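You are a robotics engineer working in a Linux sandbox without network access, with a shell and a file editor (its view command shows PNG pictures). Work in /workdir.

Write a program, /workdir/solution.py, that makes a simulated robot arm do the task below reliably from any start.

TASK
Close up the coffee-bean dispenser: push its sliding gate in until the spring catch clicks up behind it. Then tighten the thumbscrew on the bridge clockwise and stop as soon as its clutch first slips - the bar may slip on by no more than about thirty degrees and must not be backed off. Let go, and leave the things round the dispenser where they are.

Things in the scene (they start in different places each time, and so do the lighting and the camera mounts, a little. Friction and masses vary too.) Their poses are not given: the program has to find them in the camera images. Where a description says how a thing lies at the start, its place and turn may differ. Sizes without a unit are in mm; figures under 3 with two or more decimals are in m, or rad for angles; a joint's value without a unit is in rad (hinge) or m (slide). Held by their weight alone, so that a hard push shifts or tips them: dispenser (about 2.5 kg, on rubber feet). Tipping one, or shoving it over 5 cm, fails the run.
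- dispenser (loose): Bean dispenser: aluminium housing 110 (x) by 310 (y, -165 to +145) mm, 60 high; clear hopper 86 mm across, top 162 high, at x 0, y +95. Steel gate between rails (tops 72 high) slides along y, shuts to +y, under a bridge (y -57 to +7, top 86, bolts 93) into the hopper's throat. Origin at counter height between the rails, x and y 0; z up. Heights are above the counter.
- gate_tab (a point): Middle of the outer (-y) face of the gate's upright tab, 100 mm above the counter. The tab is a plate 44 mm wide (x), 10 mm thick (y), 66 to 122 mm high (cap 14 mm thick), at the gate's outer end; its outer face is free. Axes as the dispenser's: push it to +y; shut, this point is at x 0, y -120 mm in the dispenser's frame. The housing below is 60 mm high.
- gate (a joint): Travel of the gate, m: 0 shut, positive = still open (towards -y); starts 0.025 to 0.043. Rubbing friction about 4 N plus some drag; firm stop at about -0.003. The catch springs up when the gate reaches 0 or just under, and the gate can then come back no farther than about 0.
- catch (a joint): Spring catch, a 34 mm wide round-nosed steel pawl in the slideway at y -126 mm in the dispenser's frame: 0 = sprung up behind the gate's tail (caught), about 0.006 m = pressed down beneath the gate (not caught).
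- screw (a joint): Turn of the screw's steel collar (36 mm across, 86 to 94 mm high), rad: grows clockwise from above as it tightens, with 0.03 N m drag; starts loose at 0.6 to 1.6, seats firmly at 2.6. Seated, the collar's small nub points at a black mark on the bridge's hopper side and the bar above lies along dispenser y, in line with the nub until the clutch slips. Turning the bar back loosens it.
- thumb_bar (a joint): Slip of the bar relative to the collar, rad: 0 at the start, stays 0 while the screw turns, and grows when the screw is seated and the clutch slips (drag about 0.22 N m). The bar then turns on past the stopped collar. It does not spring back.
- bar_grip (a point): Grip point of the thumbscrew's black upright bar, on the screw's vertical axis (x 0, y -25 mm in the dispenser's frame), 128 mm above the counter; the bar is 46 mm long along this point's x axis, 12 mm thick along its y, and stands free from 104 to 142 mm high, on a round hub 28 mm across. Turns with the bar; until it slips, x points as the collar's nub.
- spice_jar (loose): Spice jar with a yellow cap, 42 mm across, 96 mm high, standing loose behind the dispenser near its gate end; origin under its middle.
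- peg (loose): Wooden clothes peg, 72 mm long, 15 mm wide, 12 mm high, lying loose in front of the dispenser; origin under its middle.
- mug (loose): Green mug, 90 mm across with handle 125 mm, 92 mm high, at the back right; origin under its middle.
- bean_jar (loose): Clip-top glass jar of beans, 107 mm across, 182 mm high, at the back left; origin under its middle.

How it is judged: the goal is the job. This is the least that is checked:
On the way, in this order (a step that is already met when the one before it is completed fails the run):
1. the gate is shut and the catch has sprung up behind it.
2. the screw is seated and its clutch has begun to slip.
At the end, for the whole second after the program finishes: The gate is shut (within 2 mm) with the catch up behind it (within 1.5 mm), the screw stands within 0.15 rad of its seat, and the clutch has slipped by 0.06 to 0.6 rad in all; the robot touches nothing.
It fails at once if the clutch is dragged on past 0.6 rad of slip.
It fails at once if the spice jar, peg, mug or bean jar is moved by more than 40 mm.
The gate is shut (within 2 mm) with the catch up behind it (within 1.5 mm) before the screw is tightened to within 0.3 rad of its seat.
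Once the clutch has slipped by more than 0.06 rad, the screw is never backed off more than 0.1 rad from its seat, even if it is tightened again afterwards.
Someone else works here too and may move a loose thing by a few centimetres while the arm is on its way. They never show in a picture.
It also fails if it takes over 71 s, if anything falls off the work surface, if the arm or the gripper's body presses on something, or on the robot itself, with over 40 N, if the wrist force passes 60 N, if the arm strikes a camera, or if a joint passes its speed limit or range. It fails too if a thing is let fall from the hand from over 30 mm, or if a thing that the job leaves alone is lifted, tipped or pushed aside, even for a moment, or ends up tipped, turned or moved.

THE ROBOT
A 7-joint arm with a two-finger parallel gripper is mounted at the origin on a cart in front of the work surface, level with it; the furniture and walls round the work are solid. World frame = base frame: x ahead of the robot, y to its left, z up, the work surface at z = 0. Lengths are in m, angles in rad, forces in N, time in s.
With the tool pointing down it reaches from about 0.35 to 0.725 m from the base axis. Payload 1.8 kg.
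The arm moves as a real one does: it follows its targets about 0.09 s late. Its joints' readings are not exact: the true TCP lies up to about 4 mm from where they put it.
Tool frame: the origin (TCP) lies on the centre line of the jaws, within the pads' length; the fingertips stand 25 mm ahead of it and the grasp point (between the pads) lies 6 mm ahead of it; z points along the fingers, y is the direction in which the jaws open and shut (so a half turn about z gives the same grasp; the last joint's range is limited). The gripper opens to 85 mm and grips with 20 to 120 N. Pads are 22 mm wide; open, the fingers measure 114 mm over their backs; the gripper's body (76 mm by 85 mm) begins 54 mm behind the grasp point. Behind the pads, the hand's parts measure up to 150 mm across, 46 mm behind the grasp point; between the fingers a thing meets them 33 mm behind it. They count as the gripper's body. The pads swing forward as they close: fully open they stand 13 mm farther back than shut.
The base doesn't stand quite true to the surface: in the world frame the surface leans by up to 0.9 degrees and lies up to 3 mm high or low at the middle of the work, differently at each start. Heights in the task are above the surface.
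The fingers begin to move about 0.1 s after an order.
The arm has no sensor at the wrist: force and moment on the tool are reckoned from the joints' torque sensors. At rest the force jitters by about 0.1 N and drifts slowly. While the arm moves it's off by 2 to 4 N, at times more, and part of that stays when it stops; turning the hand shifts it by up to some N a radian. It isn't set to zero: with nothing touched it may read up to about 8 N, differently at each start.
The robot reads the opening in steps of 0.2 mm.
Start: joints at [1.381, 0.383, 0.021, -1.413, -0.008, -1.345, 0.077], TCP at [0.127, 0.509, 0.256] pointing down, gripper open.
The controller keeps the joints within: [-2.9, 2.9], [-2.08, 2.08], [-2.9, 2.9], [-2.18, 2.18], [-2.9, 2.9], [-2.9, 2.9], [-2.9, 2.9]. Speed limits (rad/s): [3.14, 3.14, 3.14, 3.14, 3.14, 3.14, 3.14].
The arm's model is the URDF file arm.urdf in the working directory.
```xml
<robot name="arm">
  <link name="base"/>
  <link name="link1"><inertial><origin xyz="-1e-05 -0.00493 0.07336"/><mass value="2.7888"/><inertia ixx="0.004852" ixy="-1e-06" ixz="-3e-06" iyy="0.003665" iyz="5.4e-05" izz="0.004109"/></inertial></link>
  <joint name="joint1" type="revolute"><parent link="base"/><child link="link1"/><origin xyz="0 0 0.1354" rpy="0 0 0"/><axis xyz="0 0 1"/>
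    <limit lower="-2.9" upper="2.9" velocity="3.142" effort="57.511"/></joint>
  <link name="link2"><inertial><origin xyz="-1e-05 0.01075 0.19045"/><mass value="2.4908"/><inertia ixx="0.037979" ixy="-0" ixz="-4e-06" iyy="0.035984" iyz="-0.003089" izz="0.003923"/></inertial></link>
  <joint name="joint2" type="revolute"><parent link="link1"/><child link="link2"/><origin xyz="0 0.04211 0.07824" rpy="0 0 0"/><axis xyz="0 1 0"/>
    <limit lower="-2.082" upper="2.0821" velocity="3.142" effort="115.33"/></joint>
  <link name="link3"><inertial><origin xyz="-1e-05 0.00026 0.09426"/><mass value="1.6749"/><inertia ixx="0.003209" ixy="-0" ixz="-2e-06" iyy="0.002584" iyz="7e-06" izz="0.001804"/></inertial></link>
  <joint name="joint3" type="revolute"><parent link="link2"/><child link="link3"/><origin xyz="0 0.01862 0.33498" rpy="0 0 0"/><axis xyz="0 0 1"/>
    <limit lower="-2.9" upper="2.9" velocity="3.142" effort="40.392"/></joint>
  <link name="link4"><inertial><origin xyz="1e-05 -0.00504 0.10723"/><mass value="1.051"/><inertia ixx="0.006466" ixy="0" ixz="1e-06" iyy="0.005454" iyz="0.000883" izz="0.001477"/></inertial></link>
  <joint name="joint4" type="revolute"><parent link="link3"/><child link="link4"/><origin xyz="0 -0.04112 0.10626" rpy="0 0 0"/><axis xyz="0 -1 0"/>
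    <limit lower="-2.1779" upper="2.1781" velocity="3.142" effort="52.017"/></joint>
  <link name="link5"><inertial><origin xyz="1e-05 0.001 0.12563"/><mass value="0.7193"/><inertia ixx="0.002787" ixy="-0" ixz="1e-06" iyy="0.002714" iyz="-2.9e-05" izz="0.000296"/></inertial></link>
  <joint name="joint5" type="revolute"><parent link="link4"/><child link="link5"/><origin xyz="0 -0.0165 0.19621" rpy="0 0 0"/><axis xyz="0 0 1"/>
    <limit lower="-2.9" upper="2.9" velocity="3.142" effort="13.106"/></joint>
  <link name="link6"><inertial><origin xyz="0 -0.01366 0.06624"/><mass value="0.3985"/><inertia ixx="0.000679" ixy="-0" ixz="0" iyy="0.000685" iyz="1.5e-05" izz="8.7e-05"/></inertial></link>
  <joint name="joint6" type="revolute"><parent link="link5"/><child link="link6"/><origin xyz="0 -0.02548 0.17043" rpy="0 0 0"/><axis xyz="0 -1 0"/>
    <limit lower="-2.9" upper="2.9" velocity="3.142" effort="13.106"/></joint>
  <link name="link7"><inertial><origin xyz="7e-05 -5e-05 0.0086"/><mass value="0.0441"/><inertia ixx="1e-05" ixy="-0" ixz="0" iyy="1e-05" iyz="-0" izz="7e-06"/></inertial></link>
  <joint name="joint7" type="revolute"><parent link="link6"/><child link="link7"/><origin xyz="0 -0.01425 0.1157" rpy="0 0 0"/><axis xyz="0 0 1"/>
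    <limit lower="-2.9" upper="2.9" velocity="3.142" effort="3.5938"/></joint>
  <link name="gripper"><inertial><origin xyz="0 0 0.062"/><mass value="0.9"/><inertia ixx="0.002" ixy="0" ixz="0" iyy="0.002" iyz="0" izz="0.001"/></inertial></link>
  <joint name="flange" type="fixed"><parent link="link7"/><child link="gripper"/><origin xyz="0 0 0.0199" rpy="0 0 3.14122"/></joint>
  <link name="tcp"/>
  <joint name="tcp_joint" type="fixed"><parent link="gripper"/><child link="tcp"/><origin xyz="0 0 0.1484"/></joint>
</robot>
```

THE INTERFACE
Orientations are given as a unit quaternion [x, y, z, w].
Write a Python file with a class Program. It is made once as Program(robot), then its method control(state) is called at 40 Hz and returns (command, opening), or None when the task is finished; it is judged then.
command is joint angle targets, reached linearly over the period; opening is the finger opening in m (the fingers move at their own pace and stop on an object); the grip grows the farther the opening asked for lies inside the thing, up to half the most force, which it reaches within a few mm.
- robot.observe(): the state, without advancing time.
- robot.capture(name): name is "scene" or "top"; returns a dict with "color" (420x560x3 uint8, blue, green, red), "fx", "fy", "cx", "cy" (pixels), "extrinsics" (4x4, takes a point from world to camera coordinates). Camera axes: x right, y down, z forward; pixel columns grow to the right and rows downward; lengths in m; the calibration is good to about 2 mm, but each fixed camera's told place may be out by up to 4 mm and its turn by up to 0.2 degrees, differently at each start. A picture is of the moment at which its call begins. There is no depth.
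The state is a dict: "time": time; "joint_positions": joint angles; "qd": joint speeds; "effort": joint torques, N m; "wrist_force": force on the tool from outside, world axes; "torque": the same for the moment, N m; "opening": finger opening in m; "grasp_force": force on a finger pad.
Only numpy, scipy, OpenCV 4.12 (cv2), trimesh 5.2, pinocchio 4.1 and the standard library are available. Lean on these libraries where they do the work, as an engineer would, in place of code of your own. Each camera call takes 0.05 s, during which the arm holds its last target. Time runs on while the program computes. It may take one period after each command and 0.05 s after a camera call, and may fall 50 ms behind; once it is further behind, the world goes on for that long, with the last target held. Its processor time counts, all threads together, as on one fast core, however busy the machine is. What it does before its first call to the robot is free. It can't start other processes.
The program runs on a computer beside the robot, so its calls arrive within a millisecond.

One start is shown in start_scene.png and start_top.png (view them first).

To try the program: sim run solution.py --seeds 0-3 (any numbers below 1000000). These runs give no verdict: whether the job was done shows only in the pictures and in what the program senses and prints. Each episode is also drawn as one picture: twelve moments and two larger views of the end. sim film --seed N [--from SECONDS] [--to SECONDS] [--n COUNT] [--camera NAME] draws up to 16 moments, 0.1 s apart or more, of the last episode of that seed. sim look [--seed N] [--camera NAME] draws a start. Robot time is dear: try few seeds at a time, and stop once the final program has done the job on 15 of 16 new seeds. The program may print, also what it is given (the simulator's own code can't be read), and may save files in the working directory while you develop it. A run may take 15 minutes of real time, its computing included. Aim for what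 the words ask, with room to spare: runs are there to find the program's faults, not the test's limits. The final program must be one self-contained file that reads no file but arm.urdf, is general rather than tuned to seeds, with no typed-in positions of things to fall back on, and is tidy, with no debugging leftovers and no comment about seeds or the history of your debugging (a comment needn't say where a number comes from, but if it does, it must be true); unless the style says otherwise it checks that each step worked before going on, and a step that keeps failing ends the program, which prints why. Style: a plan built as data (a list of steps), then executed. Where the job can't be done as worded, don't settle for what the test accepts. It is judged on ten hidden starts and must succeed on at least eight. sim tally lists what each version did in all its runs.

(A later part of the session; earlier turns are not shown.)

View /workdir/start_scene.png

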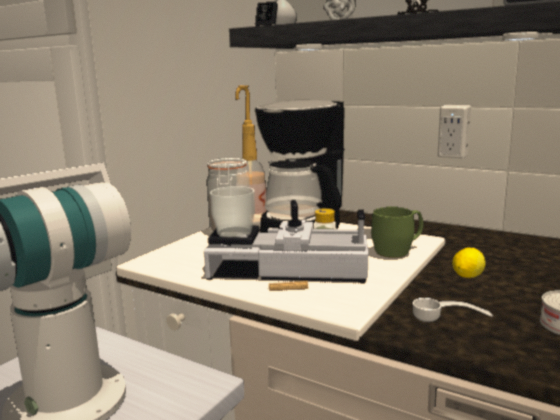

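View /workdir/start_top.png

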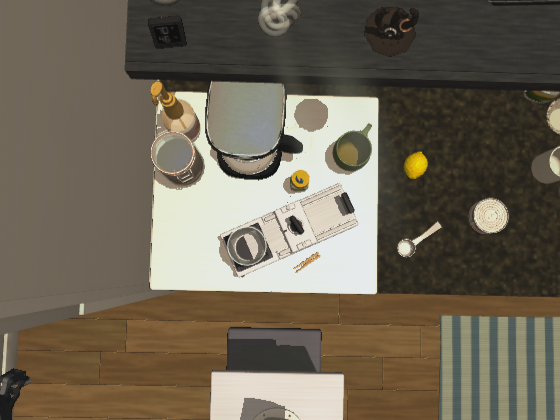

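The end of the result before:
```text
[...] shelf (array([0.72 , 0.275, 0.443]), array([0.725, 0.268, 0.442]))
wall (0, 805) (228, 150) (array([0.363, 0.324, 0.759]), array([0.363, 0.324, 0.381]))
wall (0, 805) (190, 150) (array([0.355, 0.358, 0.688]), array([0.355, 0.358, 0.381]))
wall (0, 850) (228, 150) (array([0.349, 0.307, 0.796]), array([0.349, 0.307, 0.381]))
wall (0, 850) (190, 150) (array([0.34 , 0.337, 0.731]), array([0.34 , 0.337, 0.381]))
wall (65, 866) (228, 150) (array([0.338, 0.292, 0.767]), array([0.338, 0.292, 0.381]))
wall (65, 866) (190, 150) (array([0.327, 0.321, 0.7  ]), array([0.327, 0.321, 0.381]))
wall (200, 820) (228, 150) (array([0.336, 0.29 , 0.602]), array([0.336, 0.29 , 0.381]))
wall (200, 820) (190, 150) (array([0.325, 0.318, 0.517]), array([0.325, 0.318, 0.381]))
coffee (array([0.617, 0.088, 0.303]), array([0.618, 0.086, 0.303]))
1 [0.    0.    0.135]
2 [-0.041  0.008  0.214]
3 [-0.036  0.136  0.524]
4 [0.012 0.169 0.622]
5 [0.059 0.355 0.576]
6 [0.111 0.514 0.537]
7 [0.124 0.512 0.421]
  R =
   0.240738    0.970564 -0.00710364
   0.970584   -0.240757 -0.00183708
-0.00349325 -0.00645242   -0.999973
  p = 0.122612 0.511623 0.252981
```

```bash
cd /workdir; cat > /tmp/r.py <<'E'
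import pickle,cv2,numpy as np
np.set_printoptions(precision=4,suppress=True)
# hand-picked bar / cap pixels from the montage, only to study the model
P=[((226,283),(336,320)),((784,236),(910,209)),((1213,240),(1331,240)),((236,634),(347,638)),((818,689),(943,711)),((1225,670),(1344,706)),((242,1103),(365,1124)),((691,1083),(805,1121))]
out=[];out2=[]
for i in range(8):
    d=pickle.load(open(f'data/s{i}.pkl','rb'));c=d['top'];T=np.linalg.inv(c['extrinsics'])
    def bp(p,z):
        u=(p[0]-506*(i%3)+.5)/2.2-.5+180;v=(p[1]-418*(i//3)+.5)/2.2-.5+120
        r=T[:3,:3]@[(u-c['cx'])/c['fx'],(v-c['cy'])/c['fy'],1];return T[:3,3]+r*(z-T[2,3])/r[2]
    b=bp(P[i][0],.13);t=bp(P[i][1],.118);y=(b-t)[:2];L=np.linalg.norm(y);y/=L;x=np.array([y[1],-y[0]]);o=b[:2]+.025*y
    print(i,o,np.degrees(np.arctan2(x[1],x[0])),L)
    X,Y=np.meshgrid(np.arange(.075,-.075,-.0005),np.arange(.18,-.2,-.0005),indexing='ij')
    W=np.dstack([o[0]+X*x[0]+Y*y[0],o[1]+X*x[1]+Y*y[1],X*0+.08]);E=c['extrinsics'];C=W@E[:3,:3].T+E[:3,3]
    im=cv2.remap(c['color'],(C[...,0]/C[...,2]*c['fx']+c['cx']).astype('f4'),(C[...,1]/C[...,2]*c['fy']+c['cy']).astype('f4'),cv2.INTER_CUBIC)
    out.append(im)
cv2.imwrite('/tmp/a.png',np.vstack([np.hstack(out[i:i+2]) for i in (0,2,4,6)]))
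E
python3 /tmp/r.py
```

View /tmp/a.png

```text
0 [0.476  0.0495] -18.140172363267567 0.11580724308451172
1 [ 0.4808 -0.019 ] 11.165350803025486 0.13003198436378785
2 [0.495  0.0638] -1.3085272399959371 0.12005618433399011
3 [0.5152 0.0296] -2.2778137450923457 0.11279831896588595
4 [ 0.4899 -0.0539] -11.462706639076213 0.12769164997029245
5 [0.4959 0.0476] -17.61406451638768 0.1261607906265594
6 [0.4683 0.0117] -8.183794228013838 0.12728817234911657
7 [0.49   0.0557] -19.09113213399475 0.11937188284654507
```

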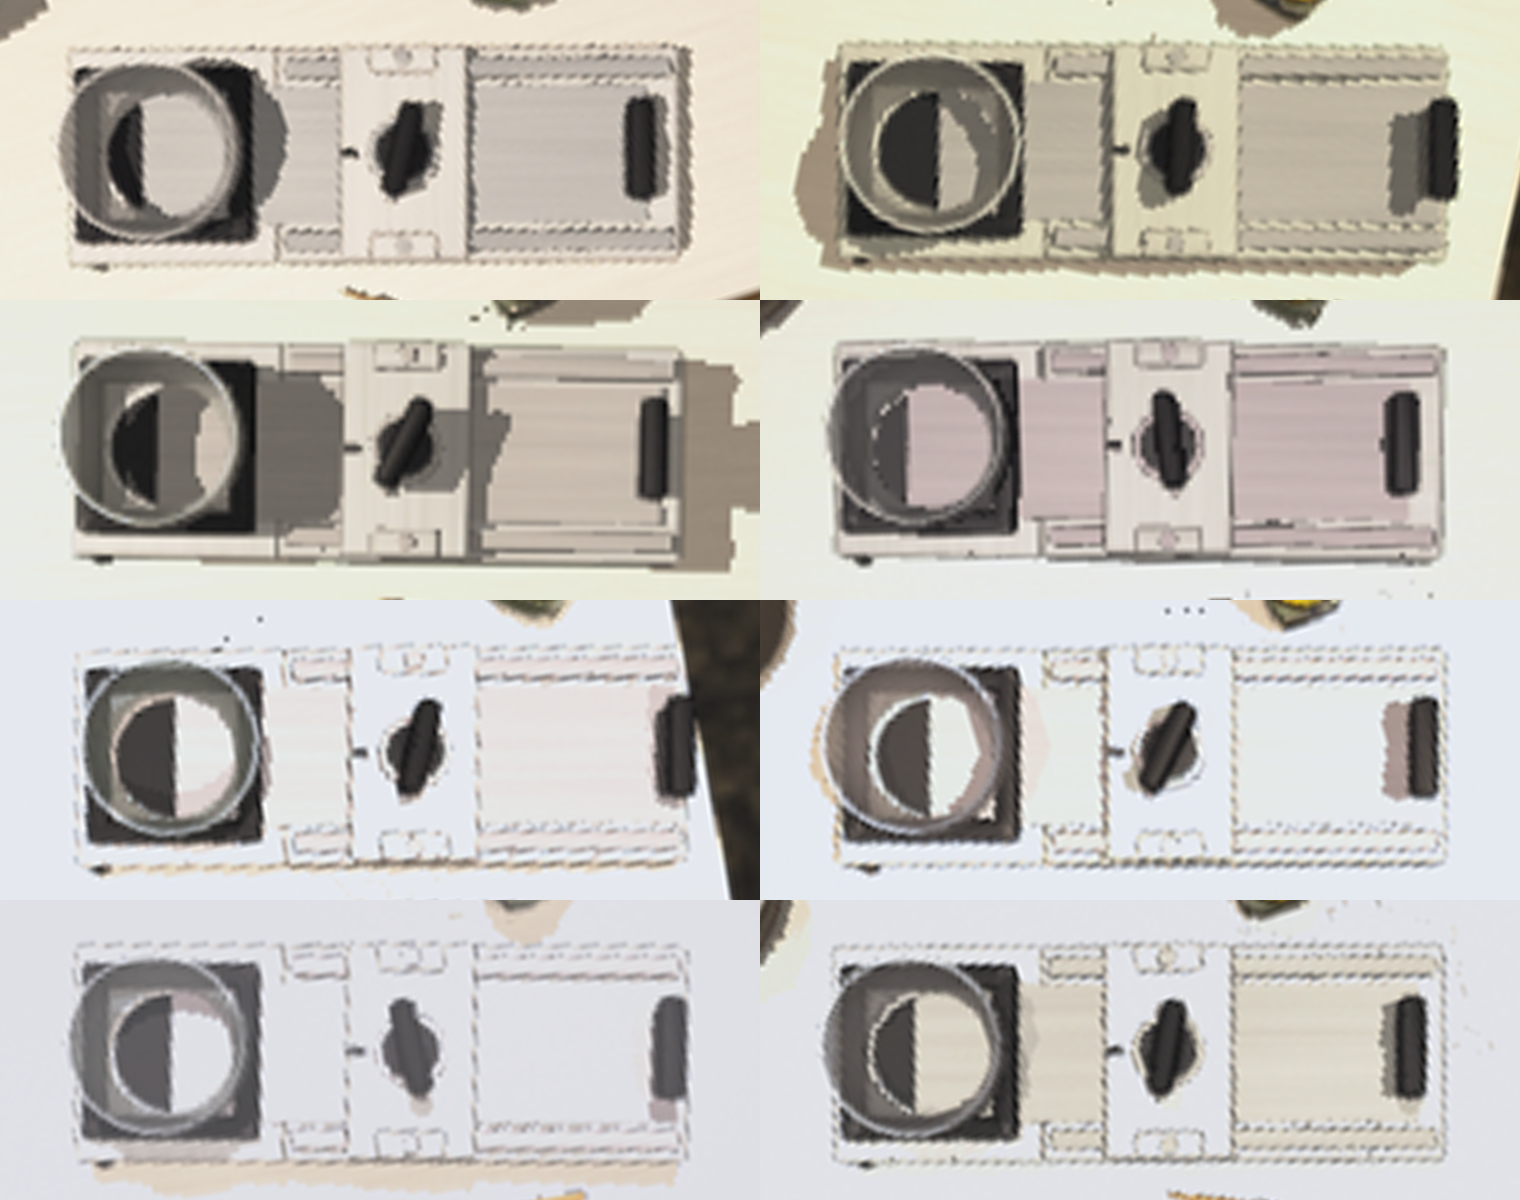

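```bash
cd /workdir; mkdir -p dev; cat > dev/part1.py <<'E'
"""Shut the bean dispenser's gate, then tighten its thumbscrew until the clutch slips.

The top camera finds the dispenser by its black parts; touch does the fine work.
The job is the list PLAN at the end of the file, which Program carries out.
Units are m, rad, N and s. Yaws are counter-clockwise seen from above.
"""
from dataclasses import dataclass
from typing import Callable, NamedTuple

import cv2
import numpy as np
import pinocchio as pin
from scipy.optimize import least_squares

DT = 1 / 40
UP = np.array([0.0, 0.0, 1.0])

# The dispenser, in its own frame.
SCREW_Y = -0.025
HOPPER_Y = 0.095
TAB_FACE_Y = -0.120         # outer face, gate shut
TAB_THICKNESS = 0.010
BAR_LENGTH = 0.046
BAR_THICKNESS = 0.012


class StepFailed(Exception):
    """A step did not have the effect that it should."""


def require(condition, complaint):
    if not condition:
        raise StepFailed(complaint)


def rot_z(yaw):
    c, s = np.cos(yaw), np.sin(yaw)
    return np.array([[c, -s, 0.0], [s, c, 0.0], [0.0, 0.0, 1.0]])


def half_turn_near(angle, centre):
    """The angle plus or minus whole half turns, as near to centre as it gets."""
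    return centre + (angle - centre + np.pi / 2) % np.pi - np.pi / 2


# ---------------------------------------------------------------- seeing

class Dispenser(NamedTuple):
    x: float
    y: float
    yaw: float
    gate: float     # travel; positive is open
    to_seat: float  # clockwise turn that brings the bar in line with the dispenser's y

    def to_world(self, points):
        return np.asarray(points) @ rot_z(self.yaw).T + [self.x, self.y, 0.0]

    @property
    def shutting_direction(self):
        return rot_z(self.yaw)[:, 1]

    @property
    def bar_yaw(self):
        return self.yaw + np.pi / 2 + self.to_seat


def box(y, size_x, size_y, bottom, top, yaw=0.0):
    """Corners of an upright box on the dispenser's centre line."""
    corners = [(i * size_x / 2, j * size_y / 2, z)
               for i in (-1, 1) for j in (-1, 1) for z in (bottom, top)]
    return corners @ rot_z(yaw).T + [0.0, y, 0.0]


def cone(y, *rings):
    """Points on (diameter, height) rings about an upright axis on the centre line."""
    return np.array([(d / 2 * np.cos(a), y + d / 2 * np.sin(a), z) for d, z in rings
                     for a in np.linspace(0, 2 * np.pi, 16, endpoint=False)])


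HOUSING = box(-0.010, 0.110, 0.310, 0.060, 0.072)
HOPPER = cone(HOPPER_Y, (0.060, 0.078), (0.086, 0.162))
HOPPER_PLATE = box(HOPPER_Y, 0.088, 0.088, 0.068, 0.078)
HUB = cone(SCREW_Y, (0.028, 0.094), (0.028, 0.104))


def tab_and_cap(gate):
    y = TAB_FACE_Y + TAB_THICKNESS / 2 - gate
    return box(y, 0.044, TAB_THICKNESS, 0.066, 0.110), box(y, 0.048, 0.014, 0.110, 0.120)


def black_parts(d):
    bar = box(SCREW_Y, BAR_THICKNESS, BAR_LENGTH, 0.104, 0.140, d.to_seat)
    return [d.to_world(part) for part in (HOPPER_PLATE, HUB, bar, tab_and_cap(d.gate)[1])]


class Picture:
    """One picture from the top camera, and the dispenser's fit to it."""
    GRID = 0.003                            # cell size of the coarse search
    REACH = ((0.2, 0.85), (-0.45, 0.45))    # x and y range of the coarse search
    BAND = 2.5                              # px either side of an outline that the fit uses

    def __init__(self, shot, arm_balls):
        self.shot = shot
        self.grey = shot["color"].max(axis=2).astype(np.float32)
        self.hidden = np.zeros(self.grey.shape, np.uint8)
        for centre, radius in arm_balls:
            pixel, rim = self.project(np.array([centre, centre + [0.0, radius, 0.0]]))
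            cv2.circle(self.hidden, pixel.round().astype(int).tolist(),
                       int(np.linalg.norm(rim - pixel)) + 1, 1, -1)

    def project(self, points):
        shot, to_camera = self.shot, np.asarray(self.shot["extrinsics"])
        p = points @ to_camera[:3, :3].T + to_camera[:3, 3]
        return p[..., :2] / p[..., 2:] * [shot["fx"], shot["fy"]] + [shot["cx"], shot["cy"]]

    def outside(self, pixels, solids):
        """How far, in px, each pixel lies outside the outlines of convex solids."""
        distances = []
        for solid in solids:
            corners = self.project(solid)
            hull = corners[cv2.convexHull(corners.astype(np.float32), returnPoints=False).ravel()]
            normals = (np.roll(hull, -1, axis=0) - hull)[:, ::-1] * [1, -1]
            normals /= np.linalg.norm(normals, axis=1, keepdims=True)
            distances.append((pixels @ normals.T - (hull * normals).sum(axis=1)).max(axis=1))
        return np.min(distances, axis=0)

    def blackness(self, sample):
        """1 on black, 0 on anything as light as a shadow; the levels come from sample."""
        black, white = np.percentile(sample, [3, 85])
        return np.clip((0.42 - (self.grey - black) / max(white - black, 1.0)) / 0.3, 0, 1)

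    def search(self):
        """Rough pose: correlate a plan view with the black parts' pattern at every yaw."""
        xs, ys = (np.arange(*span, self.GRID) for span in self.REACH)
        plane = np.stack(np.broadcast_arrays(xs[:, None], ys, 0.1), axis=-1)
        lookup = self.project(plane).astype(np.float32)
        black = self.blackness(cv2.remap(self.grey, lookup, None, cv2.INTER_LINEAR))
        view = cv2.remap(np.float32(black * (1 - self.hidden)), lookup, None, cv2.INTER_LINEAR)

        half = 62
        x, y = np.mgrid[-half:half + 1, -half:half + 1] * self.GRID
        from_plate = np.maximum(abs(x), abs(y - HOPPER_Y)) - 0.044
        from_hub = np.hypot(x, y - SCREW_Y) - 0.014
        from_tab = np.maximum(abs(x) - 0.022, abs(y + 0.135) - 0.028)   # its whole travel
        pattern = np.zeros(x.shape, np.float32)
        for distance, depth, gap in ((from_plate, 0.012, 0.002), (from_hub, 1, 0.008),
                                     (from_tab, 1, 0.004)):
            dark = (distance < 0) & (distance > -depth)
            light = (distance > gap) & (distance < gap + 0.012)
            pattern += dark / dark.sum() - light / light.sum()

        found = []
        for degrees in range(-180, 180, 4):
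            turn = cv2.getRotationMatrix2D((half, half), degrees, 1.0)
            score = cv2.filter2D(view, -1, cv2.warpAffine(pattern, turn, pattern.shape),
                                 borderType=cv2.BORDER_REPLICATE)
            _, best, _, (column, row) = cv2.minMaxLoc(score)
            found.append((best, Dispenser(xs[row], ys[column], np.radians(degrees), 0.0, 0.0)))
        return max(found)[1]

    def find_dispenser(self):
        """Fit the outlines of the black parts to a fraction of a pixel."""
        d = self.search()
        footprint = np.zeros_like(self.hidden)
        outline = cv2.convexHull(self.project(d.to_world(HOUSING)).round().astype(np.int32))
        cv2.fillConvexPoly(footprint, outline, 1)
        rows, columns = np.nonzero(cv2.dilate(footprint, np.ones((13, 13))) > self.hidden)
        in_sight = footprint > self.hidden
        require(in_sight.sum() > footprint.sum() / 2, "the arm hides the dispenser")
        pixels = np.column_stack([columns, rows]).astype(float)
        seen = self.blackness(self.grey[in_sight])[rows, columns]

        def misfit(values, use=slice(None)):
            distance = self.outside(pixels[use], black_parts(Dispenser(*values)))
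            return 0.5 - 0.5 * np.tanh(1.8 * (distance + 0.3)) - seen[use]

        for name, values in (("gate", np.arange(-0.004, 0.05, 0.003)),
                             ("to_seat", np.arange(0, np.pi, 0.2))):
            d = min((d._replace(**{name: v}) for v in values),
                    key=lambda guess: np.square(misfit(guess)).sum())

        for _ in range(3):
            distance = self.outside(pixels, black_parts(d))
            behind_glass = self.outside(pixels, [d.to_world(HOPPER)]) < 1.5
            tab_side = (self.outside(pixels, [d.to_world(tab_and_cap(d.gate)[0])])
                        < np.minimum(distance, 1.0))
            use = (abs(distance) < self.BAND) & ~behind_glass & ~tab_side
            require(use.sum() > 200, "too little of the dispenser is in sight")
            fit = least_squares(misfit, d, args=(use,), loss="soft_l1", f_scale=0.25,
                                x_scale=[0.002, 0.002, 0.02, 0.002, 0.1], max_nfev=10)
            d = Dispenser(*fit.x)
        self.dbg = (np.abs(fit.fun).mean(), use.sum())
        require(np.abs(fit.fun).mean() < 0.22, "nothing in the picture fits the dispenser")
        return d._replace(to_seat=half_turn_near(d.to_seat, 0.8))

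E
cat > dev/vis.py <<'E'
import sys,pickle,time; sys.path.insert(0,'dev')
from part1 import *
cv2.setNumThreads(1)
def draw(p,d,k=4):
    c=p.project(d.to_world([0,-.01,.08])).round().astype(int)-[95,55]
    im=cv2.resize(p.shot['color'][c[1]:c[1]+110,c[0]:c[0]+190],None,fx=k,fy=k,interpolation=cv2.INTER_CUBIC)
    for s in black_parts(d)+[d.to_world(HOPPER),d.to_world(box(-.01,.11,.31,.06,.06))]:
        h=cv2.convexHull((((p.project(s)-c+.5)*k-.5)*16).astype(np.int32));cv2.polylines(im,[h],True,(0,0,255),1,cv2.LINE_AA,4)
    m=cv2.resize(p.hidden[c[1]:c[1]+110,c[0]:c[0]+190],None,fx=k,fy=k,interpolation=0)
    cv2.drawContours(im,cv2.findContours(m,0,1)[0],-1,(0,255,0),1)
    return im
if __name__=='__main__':
  o=[]
  for i in range(8):
    s=pickle.load(open(f'data/s{i}.pkl','rb'));t=time.process_time();p=Picture(s['top'],[]);d=p.find_dispenser();t=time.process_time()-t
    print(i,np.round(p.search(),4)[:3],np.round(d,4),p.dbg,round(t,2));o.append(draw(p,d))
  cv2.imwrite('/tmp/a.png',np.vstack([np.hstack(o[i:i+2]) for i in (0,2,4,6)]))
E
python3 dev/vis.py; python3 -c "import matplotlib; print(matplotlib.__version__)"
```

View /tmp/a.png

```text
0 [ 0.476   0.051  -0.2793] [ 0.4757  0.0522 -0.3121  0.026   1.332 ] (np.float64(0.06740058725874701), np.int64(977)) 0.47
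1 [ 0.482  -0.021   0.2094] [ 0.4811 -0.021   0.1923  0.0385  1.5005] (np.float64(0.06753215193456805), np.int64(946)) 0.49
2 [0.494 0.063 0.   ] [ 0.4958  0.065  -0.0425  0.0314  1.1282] (np.float64(0.06823150960289172), np.int64(979)) 0.48
3 [0.518 0.027 0.   ] [ 0.517   0.0296 -0.0505  0.0242  1.729 ] (np.float64(0.08076731377695692), np.int64(963)) 0.46
4 [ 0.488  -0.057  -0.2094] [ 0.4883 -0.0552 -0.1918  0.0381  1.3209] (np.float64(0.1076880969404655), np.int64(944)) 0.49
Traceback (most recent call last):
  File "/workdir/dev/vis.py", line 15, in <module>
    s=pickle.load(open(f'data/s{i}.pkl','rb'));t=time.process_time();p=Picture(s['top'],[]);d=p.find_dispenser();t=time.process_time()-t
                                                                                              ~~~~~~~~~~~~~~~~^^
  File "/workdir/dev/part1.py", line 193, in find_dispenser
    require(np.abs(fit.fun).mean() < 0.22, "nothing in the picture fits the dispenser")
    ~~~~~~~^^^^^^^^^^^^^^^^^^^^^^^^^^^^^^^^^^^^^^^^^^^^^^^^^^^^^^^^^^^^^^^^^^^^^^^^^^^^
  File "/workdir/dev/part1.py", line 33, in require
    raise StepFailed(complaint)
part1.StepFailed: nothing in the picture fits the dispenser
Traceback (most recent call last):
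  File "<string>", line 1, in <module>
    import matplotlib; print(matplotlib.__version__)
    ^^^^^^^^^^^^^^^^^
ModuleNotFoundError: No module named 'matplotlib'
```

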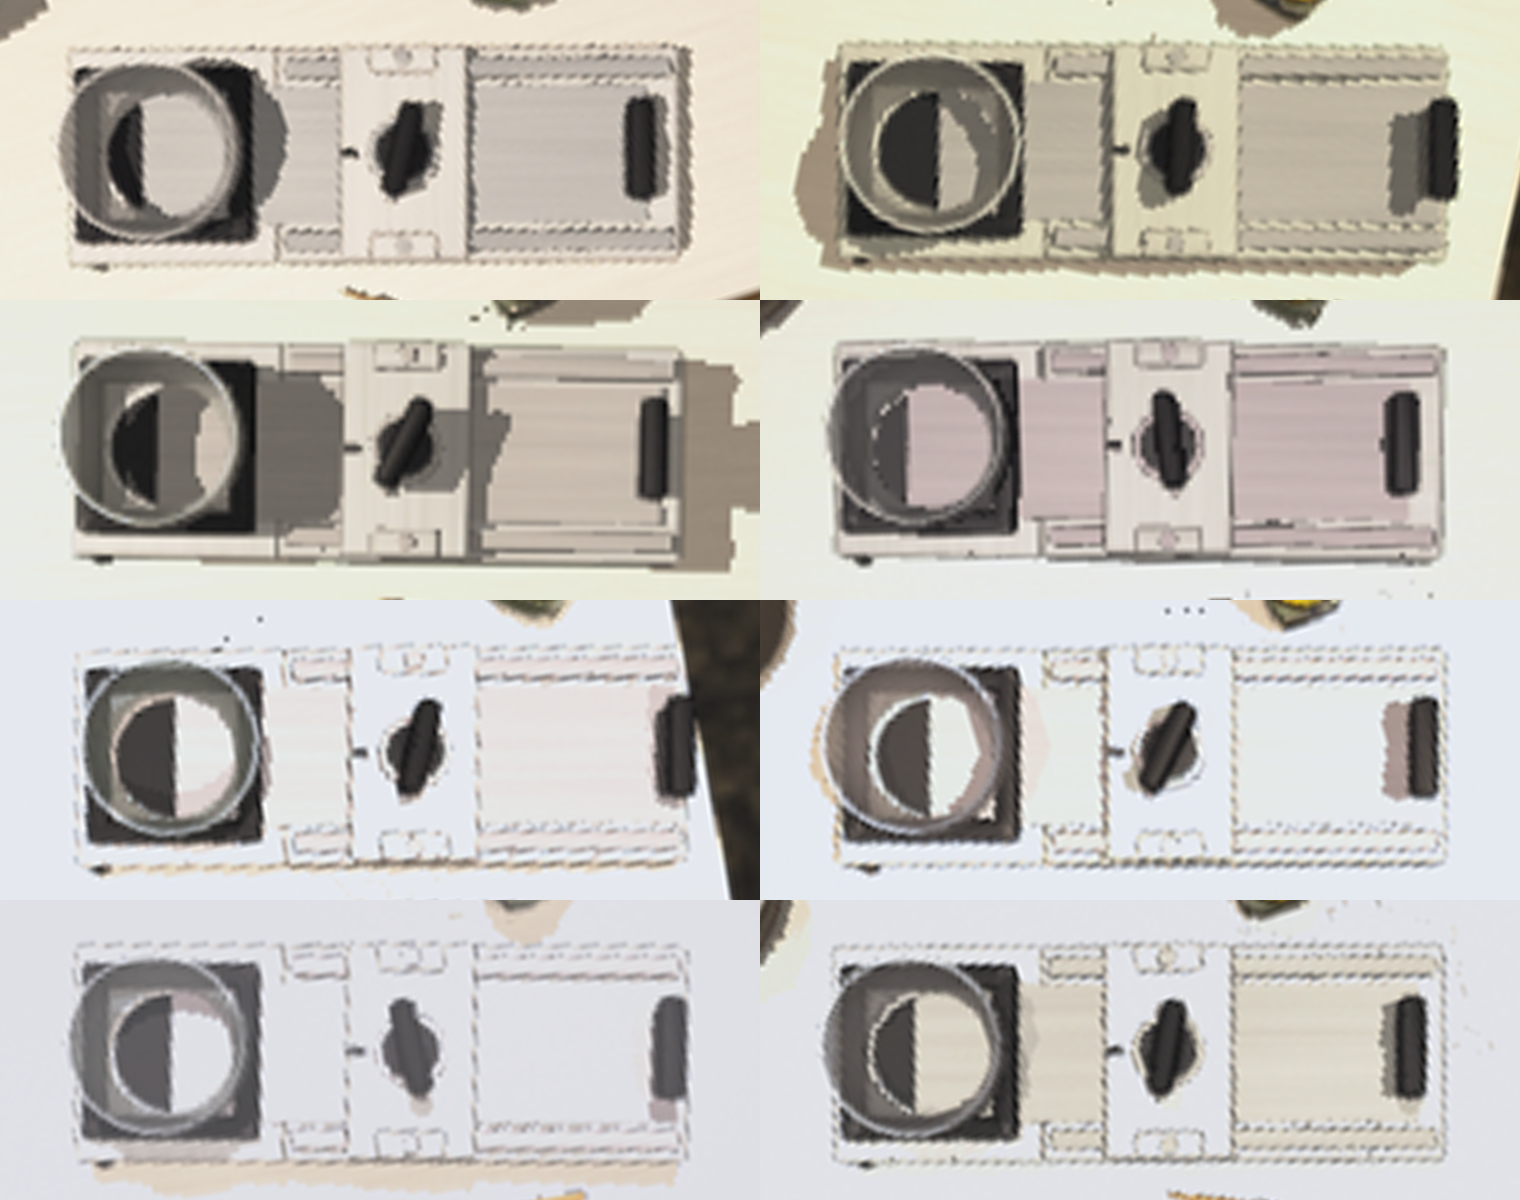

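```bash
cd /workdir; python3 - <<'E'
s=open('dev/part1.py').read()
a=s.index('    def blackness(');b=s.index('        footprint = np.zeros_like')
s=s[:a]+'''    def darkness(self, sample, full, none):
        """1 up to the grey level full, 0 from none on; sample sets black = 0 and white = 1."""
        black, white = np.percentile(sample, [3, 85])
        level = (self.grey - black) / max(white - black, 1.0)
        return np.clip((none - level) / (none - full), 0, 1)

    def rough_poses(self, count):
        """The places where a plan view is most like the black parts' pattern, best first."""
        xs, ys = (np.arange(*span, self.GRID) for span in self.REACH)
        plane = np.stack(np.broadcast_arrays(xs[:, None], ys, 0.1), axis=-1)
        lookup = self.project(plane).astype(np.float32)
        dark = self.darkness(cv2.remap(self.grey, lookup, None, cv2.INTER_LINEAR), 0.3, 0.7)
        view = cv2.remap(np.float32(dark * (1 - self.hidden)), lookup, None, cv2.INTER_LINEAR)

        half = 62
        x, y = np.mgrid[-half:half + 1, -half:half + 1] * self.GRID
        from_plate = np.maximum(abs(x), abs(y - HOPPER_Y)) - 0.044
        from_hub = np.hypot(x, y - SCREW_Y) - 0.014
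        from_tab_travel = np.maximum(abs(x) - 0.022, abs(y + 0.135) - 0.028)
        pattern = np.zeros(x.shape, np.float32)
        for distance, depth, gap, weight in ((from_plate, 0.012, 0.002, 1.0),
                                             (from_hub, np.inf, 0.008, 0.7),
                                             (from_tab_travel, np.inf, 0.004, 1.0)):
            part = (distance < 0) & (distance > -depth)
            surround = (distance > gap) & (distance < gap + 0.012)
            pattern += weight * (part / part.sum() - surround / surround.sum())

        yaws = np.arange(-180.0, 180.0, 5.0)
        turns = (cv2.getRotationMatrix2D((half, half), yaw, 1.0) for yaw in yaws)
        scores = np.array([cv2.filter2D(view, -1, cv2.warpAffine(pattern, turn, pattern.shape),
                                        borderType=cv2.BORDER_REPLICATE) for turn in turns])
        for _ in range(count):
            turn, row, column = np.unravel_index(scores.argmax(), scores.shape)
            self.sc = scores.max()
            yield Dispenser(xs[row], ys[column], np.radians(yaws[turn]), 0.0, 0.0)
            scores[:, np.hypot(xs[:, None] - xs[row], ys - ys[column]) < 0.03] = -np.inf

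    def find_dispenser(self):
        for guess in self.rough_poses(4):
            with suppress(StepFailed):
                return self.fit(guess)
        raise StepFailed("the dispenser was not found in the top picture")

    def fit(self, d):
        """Fit the outlines of the black parts to a fraction of a pixel."""
'''+s[b:]
s=s.replace("self.blackness(self.grey[in_sight])","self.darkness(self.grey[in_sight], 0.12, 0.42)").replace("from dataclasses","from contextlib import suppress\nfrom dataclasses")
open('dev/part1.py','w').write(s)
s=open('dev/vis.py').read().replace("np.round(p.search(),4)[:3]","[round(float(p.sc),2) for g in p.rough_poses(4)]").replace('/tmp/a.png','/tmp/fit.png')
open('dev/vis.py','w').write(s)
E
python3 dev/vis.py
```

View /tmp/fit.png

```text
0 [1.55, 1.02, 0.96, 0.93] [ 0.4757  0.0522 -0.3121  0.026   1.332 ] (np.float64(0.06735414865187582), np.int64(978)) 0.5
1 [1.75, 1.02, 1.0, 0.97] [ 0.4811 -0.021   0.1922  0.0385  1.5004] (np.float64(0.06748953397815241), np.int64(946)) 0.46
2 [1.34, 1.03, 1.03, 0.95] [ 0.4958  0.065  -0.0425  0.0314  1.1281] (np.float64(0.06803146192799465), np.int64(978)) 0.47
3 [1.64, 1.08, 1.07, 1.07] [ 0.517   0.0296 -0.0505  0.0242  1.729 ] (np.float64(0.08076731813105727), np.int64(963)) 0.41
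4 [1.44, 1.18, 1.07, 1.06] [ 0.4883 -0.0552 -0.1918  0.0381  1.3209] (np.float64(0.1076881644384425), np.int64(944)) 0.4
5 [1.56, 1.2, 1.11, 1.05] [ 0.4947  0.0479 -0.3055  0.0349  1.1233] (np.float64(0.06288036408589516), np.int64(974)) 0.42
6 [1.52, 1.04, 1.01, 0.99] [ 0.4675  0.0115 -0.1428  0.0371  1.8198] (np.float64(0.06636548952555271), np.int64(944)) 0.43
7 [1.68, 1.28, 1.07, 0.99] [ 0.4896  0.0565 -0.3324  0.0293  1.3758] (np.float64(0.06437924011916968), np.int64(983)) 0.46
```

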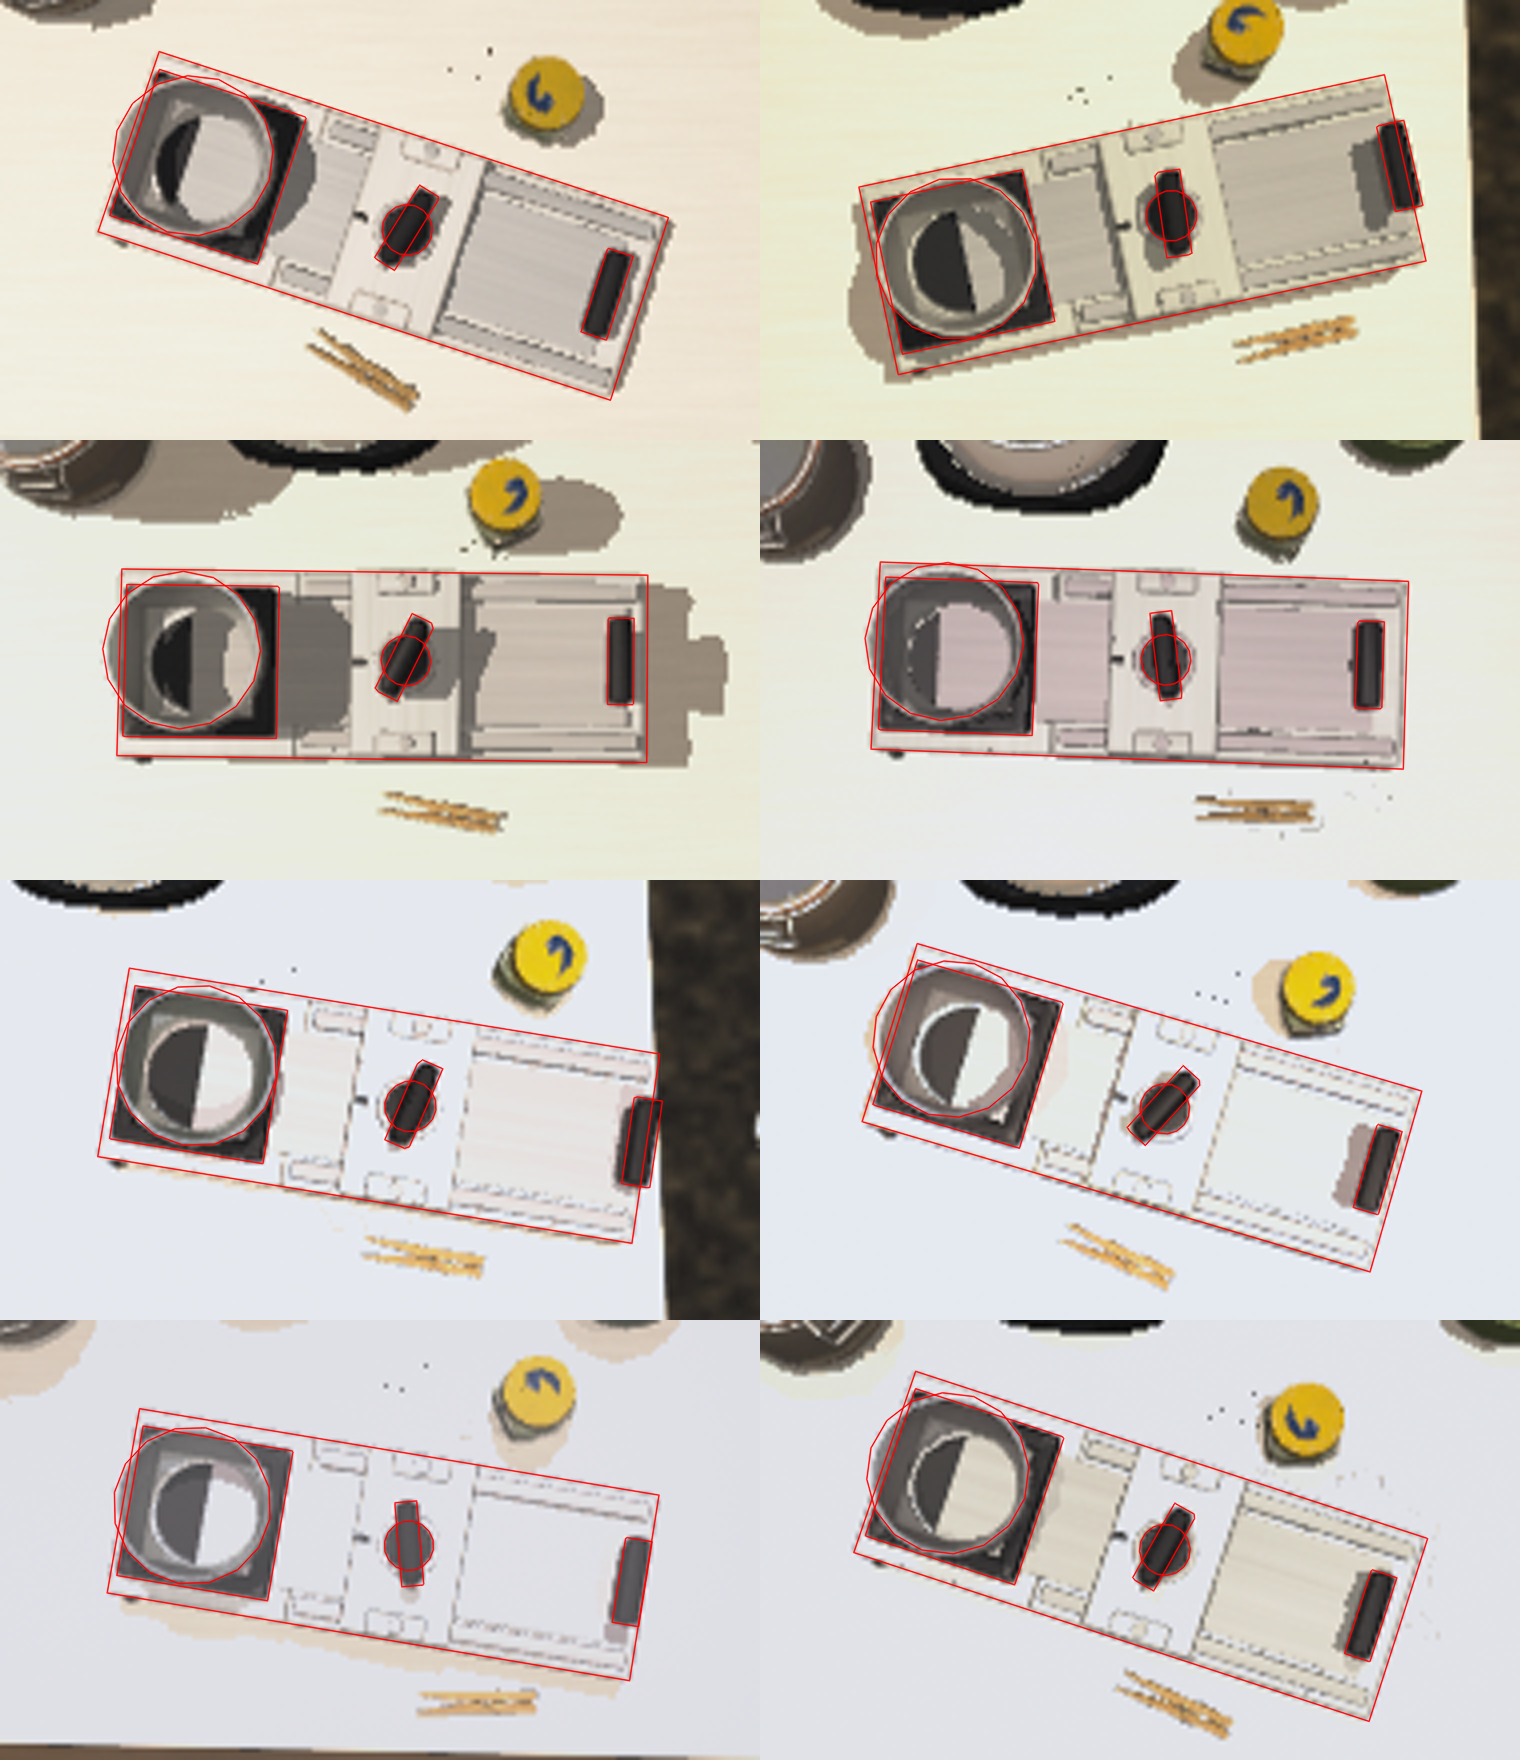

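```bash
cd /workdir; cat > dev/part2.py <<'E'

# ---------------------------------------------------------------- moving

class Arm:
    """Moves the hand, always pointing down. Motions are generators of commands."""

    def __init__(self):
        self.model = pin.buildModelFromUrdf("arm.urdf")
        self.data = self.model.createData()
        self.tcp = self.model.getFrameId("tcp")
        self.recent = deque(maxlen=40)
        self.joints = self.place = self.yaw = self.opening = None      # as last commanded

    def sense(self, state):
        self.recent.append(state)
        if self.joints is None:
            self.joints = np.array(state["joint_positions"])
            self.place, self.yaw = self.measured_pose()
            self.opening = state["opening"]

    def reading(self, key, periods=1):
        return np.mean([state[key] for state in list(self.recent)[-periods:]], axis=0)

    def tcp_frame(self, joints):
        pin.framesForwardKinematics(self.model, self.data, joints)
        return self.data.oMf[self.tcp].copy()

    def measured_pose(self):
        frame = self.tcp_frame(self.reading("joint_positions"))
        return frame.translation.copy(), np.arctan2(frame.rotation[1, 0], frame.rotation[0, 0])

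    def balls(self):
        """(centre, radius) of balls that together cover the arm."""
        tcp = self.tcp_frame(self.reading("joint_positions")).translation
        chain = [joint.translation.copy() for joint in list(self.data.oMi)[2:]] + [tcp]
        return [(centre, 0.05) for a, b in pairwise(chain) for centre in np.linspace(a, b, 9)]

    def command(self, place, yaw):
        """One period's command. Joint 3 is eased towards zero, which keeps the elbow up."""
        rotation = rot_z(yaw) @ np.diag([1.0, -1.0, -1.0])
        joints, solved = self.joints.copy(), [0, 1, 3, 4, 5, 6]
        joints[2] *= 0.95
        for _ in range(3):
            frame = self.tcp_frame(joints)
            error = np.r_[place - frame.translation, pin.log3(rotation @ frame.rotation.T)]
            jacobian = pin.computeFrameJacobian(self.model, self.data, joints, self.tcp,
                                                pin.LOCAL_WORLD_ALIGNED)
            joints[solved] += np.linalg.lstsq(jacobian[:, solved], error, rcond=1e-3)[0]
        require(np.linalg.norm(error) < 1e-3
                and np.all(abs(joints) < self.model.upperPositionLimit - 0.03)
                and np.all(abs(joints - self.joints) < 0.8 * DT * self.model.velocityLimit),
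                "the move is beyond the arm's reach or speed")
        self.joints, self.place, self.yaw = joints, np.array(place), yaw
        return joints, self.opening

    def wait(self, seconds):
        for _ in range(round(seconds / DT)):
            yield self.joints, self.opening

    def move(self, place, yaw=None, speed=0.15, force_limit=np.inf):
        """Go straight to a pose at the given mean speed."""
        start, start_yaw = self.place, self.yaw
        shift, turn = place - start, 0.0 if yaw is None else yaw - start_yaw
        unloaded = self.reading("wrist_force", 4)
        for s in ease(max(np.linalg.norm(shift) / speed, abs(turn) / 1.1, 0.4)):
            yield self.command(start + s * shift, start_yaw + s * turn)
            require(np.linalg.norm(self.reading("wrist_force", 2) - unloaded) < force_limit,
                    "the hand met something in its way")

    def swing(self, bearing):
        """Turn the whole arm about the base axis."""
        start, start_yaw = self.place, self.yaw
        turn = bearing - np.arctan2(start[1], start[0])
        for s in ease(max(abs(turn) / 0.8, 0.4)):
            yield self.command(rot_z(s * turn) @ start, start_yaw + s * turn)

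    def rise(self, height):
        if self.place[2] < height:
            yield from self.move(at_height(self.place, height))

    def lower(self, height):
        yield from self.wait(0.2)
        yield from self.move(at_height(self.place, height), speed=0.04, force_limit=15.0)

    def open_jaws(self, opening):
        self.opening = opening
        for _ in range(round(2.0 / DT)):
            if abs(self.reading("opening") - opening) < 0.002:
                return
            yield self.joints, self.opening
        raise StepFailed("the fingers did not reach their opening")


def ease(seconds):
    """Minimum-jerk progress from 0 to 1, one value for each period."""
    s = np.linspace(0, 1, int(seconds / DT) + 2)[1:]
    return s ** 3 * (10 - 15 * s + 6 * s ** 2)


def at_height(place, height):
    return np.array([place[0], place[1], height])


# ---------------------------------------------------------------- the steps

# TCP heights.
SWING_Z = 0.29
CLEAR_Z = 0.19      # fingertips well above the bar and the tab
TAB_Z = 0.123
BAR_Z = 0.140

SWING_RADIUS = 0.27
PAD_HALF_WIDTH = 0.011


class Job:
    """The steps of the job, and what they have learnt so far."""

    def __init__(self, robot):
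        self.robot = robot
        self.arm = Arm()
        self.dispenser = None
        self.correction = np.zeros(3)       # where the screw is felt, less where it is seen

    def look(self):
        yield from self.arm.wait(0.15)
        self.dispenser = Picture(self.robot.capture("top"), self.arm.balls()).find_dispenser()

    def standby_place(self):
        return self.dispenser.to_world([0.0, -0.245, CLEAR_Z])

    def swing_round(self):
        """Tuck the hand in, clear of the walls, and turn to the dispenser's gate end."""
        arm, goal = self.arm, self.standby_place()
        tucked = arm.place * SWING_RADIUS / np.linalg.norm(arm.place[:2])
        arm.opening = 0.0
        yield from arm.move(at_height(tucked, SWING_Z), speed=0.2)
        yield from arm.swing(np.arctan2(goal[1], goal[0]))

    def stand_by(self):
        """Wait beyond the gate's end, where the arm hides nothing of the dispenser."""
        yield from self.arm.rise(CLEAR_Z)
        yield from self.arm.move(self.standby_place(), self.dispenser.yaw - np.pi / 2, speed=0.2)

    def stand_in_slideway(self, y):
        """Put the shut fingers on the centre line, level with the tab."""
        arm, d = self.arm, self.dispenser
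        yield from arm.rise(CLEAR_Z - 0.02)
        yield from arm.open_jaws(0.0)
        yield from arm.move(d.to_world([0.0, y, CLEAR_Z - 0.02]), d.yaw - np.pi / 2)
        yield from arm.lower(TAB_Z)

    def slide_to_stop(self, direction, reach, speed):
        arm, start = self.arm, self.arm.place
        unloaded = None
        for travel in np.arange(0, reach, speed * DT):
            yield arm.command(start + travel * direction, arm.yaw)
            if travel < 0.006:
                unloaded = arm.reading("wrist_force", 8)
            elif (unloaded - arm.reading("wrist_force", 2)) @ direction > 11.0:
                stop = arm.measured_pose()[0]
                yield from arm.move(arm.place - 0.008 * direction)
                return stop
        raise StepFailed("no stop")

    def push_gate(self):
        d = self.dispenser
        yield from self.stand_in_slideway(TAB_FACE_Y - d.gate - PAD_HALF_WIDTH - 0.02)
        self.stop = yield from self.slide_to_stop(d.shutting_direction, d.gate + 0.036, 0.012)

    def try_catch(self):
        d = self.dispenser
        y = (self.stop - [d.x, d.y, 0]) @ d.shutting_direction
        yield from self.stand_in_slideway(y + 0.036 + 0.010)
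        back = yield from self.slide_to_stop(-d.shutting_direction, 0.022, 0.008)
        print("stop", y, "back", (back - self.stop) @ d.shutting_direction)

    def screw_axis(self, height):
        return self.dispenser.to_world([0.0, SCREW_Y, height]) + self.correction

    def centre_on_bar(self, turn, width):
        arm = self.arm
        yaw = self.dispenser.bar_yaw - np.pi + turn
        yield from arm.rise(CLEAR_Z)
        wide = arm.opening = width + 0.032
        yield from arm.move(self.screw_axis(CLEAR_Z), yaw)
        yield from arm.open_jaws(wide)
        yield from arm.lower(BAR_Z)
        jaw = rot_z(yaw)[:, 1]
        for _ in range(2):
            yield from arm.wait(0.5)
            unloaded = arm.reading("wrist_force", 8)
            while True:
                arm.opening -= 0.012 * DT
                require(arm.opening > width - 0.006, "nothing between the fingers")
                yield from arm.wait(DT)
                push = (arm.reading("wrist_force", 2) - unloaded) @ jaw
                if abs(push) > 2.5 or arm.reading("grasp_force") > 8:
                    break
            offset = np.sign(push) * max(arm.reading("opening") - width, 0) / 2
            print("probe", push, arm.reading("opening"), arm.reading("grasp_force"), offset)
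            self.correction += offset * jaw
            yield from arm.open_jaws(arm.reading("opening") + 0.008)
            yield from arm.move(self.screw_axis(BAR_Z))

    def tighten(self):
        arm = self.arm
        while arm.opening > 0.0105:
            arm.opening -= 0.015 * DT
            yield from arm.wait(DT)
        yield from arm.wait(0.6)
        unloaded = arm.reading("wrist_force", 8)
        while arm.yaw > self.dispenser.yaw - np.pi / 2 - 0.25:
            yield arm.command(arm.place, arm.yaw - 0.4 * DT)
            require(np.linalg.norm(arm.reading("wrist_force", 2) - unloaded) < 20, "binds")
        yield from arm.wait(0.4)
        yield from arm.open_jaws(0.04)


PLAN = [(Job.look,), (Job.swing_round,), (Job.stand_by,), (Job.look,), (Job.push_gate,), (Job.stand_by,), (Job.look,), (Job.try_catch,),
        (Job.stand_by,), (Job.look,), (Job.centre_on_bar, -np.pi / 2, BAR_LENGTH), (Job.centre_on_bar, 0, BAR_THICKNESS),
        (Job.tighten,), (Job.stand_by,), (Job.look,)]


class Program:
    def __init__(self, robot):
        cv2.setNumThreads(1)
        self.job = Job(robot)
        self.commands = self.execute(PLAN)

    def execute(self, plan):
        for f, *a in plan:
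            print('%.2f' % self.job.arm.reading("time"), f.__name__)
            try:
                yield from f(self.job, *a)
            except StepFailed as e:
                print("failed", e)
                return

    def control(self, state):
        self.job.arm.sense(state)
        return next(self.commands, None)
E
sed -i 's/^from contextlib import suppress/from collections import deque\nfrom contextlib import suppress/; s/^from dataclasses import dataclass/from itertools import pairwise/' dev/part1.py
cat > dev/log.py <<'E'

import pickle as _pk
_P=Program; _fd=Picture.find_dispenser; _looks=[]
def _f(s,*a):
    _looks.append([s.shot,s.hidden,None]); d=_fd(s,*a); _looks[-1][2]=tuple(d); print('   saw',np.round(d,4).tolist()); return d
Picture.find_dispenser=_f
class Program(_P):
    def __init__(s,r):
        super().__init__(r); s.log=[]; s.r=r
    def control(s,st):
        c=super().control(st); a=s.job.arm; p,y=a.measured_pose()
        s.log.append(dict(st,cp=a.place,cy=a.yaw,co=a.opening,cq=a.joints,p=p,y=y))
        if c is None:
            k='%06d'%(int(abs(np.asarray(_looks[0][0]['extrinsics']).sum())*1e8)%10**6); print('log',k)
            _pk.dump(dict(log=s.log,looks=_looks,scene=s.r.capture('scene')),open('data/r%s.pkl'%k,'wb'))
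        return c
E
cat dev/part1.py dev/part2.py dev/log.py > try1.py; time sim run try1.py --seeds 0
```

```text
seed 0: ran (14.47 s, 0.82 s of it while the program computed)
  peaks (forces smoothed over 0.04 s; joint_speed as a share of its limit): {'wrist_N': 12.27, 'joint_speed': 0.63}
  printed:
    0.00 look
       saw [0.4757, 0.0522, -0.3121, 0.026, 1.3323]
    0.15 swing_round
    4.13 stand_by
    5.48 look
       saw [0.4757, 0.0522, -0.3121, 0.026, 1.3323]
    5.63 push_gate
    failed no stop
    log 289925
seed 0 drawn, picture: /workdir/pics/film_9_0.png
1 run

real	0m26.828s
user	0m0.020s
sys	0m0.016s
```

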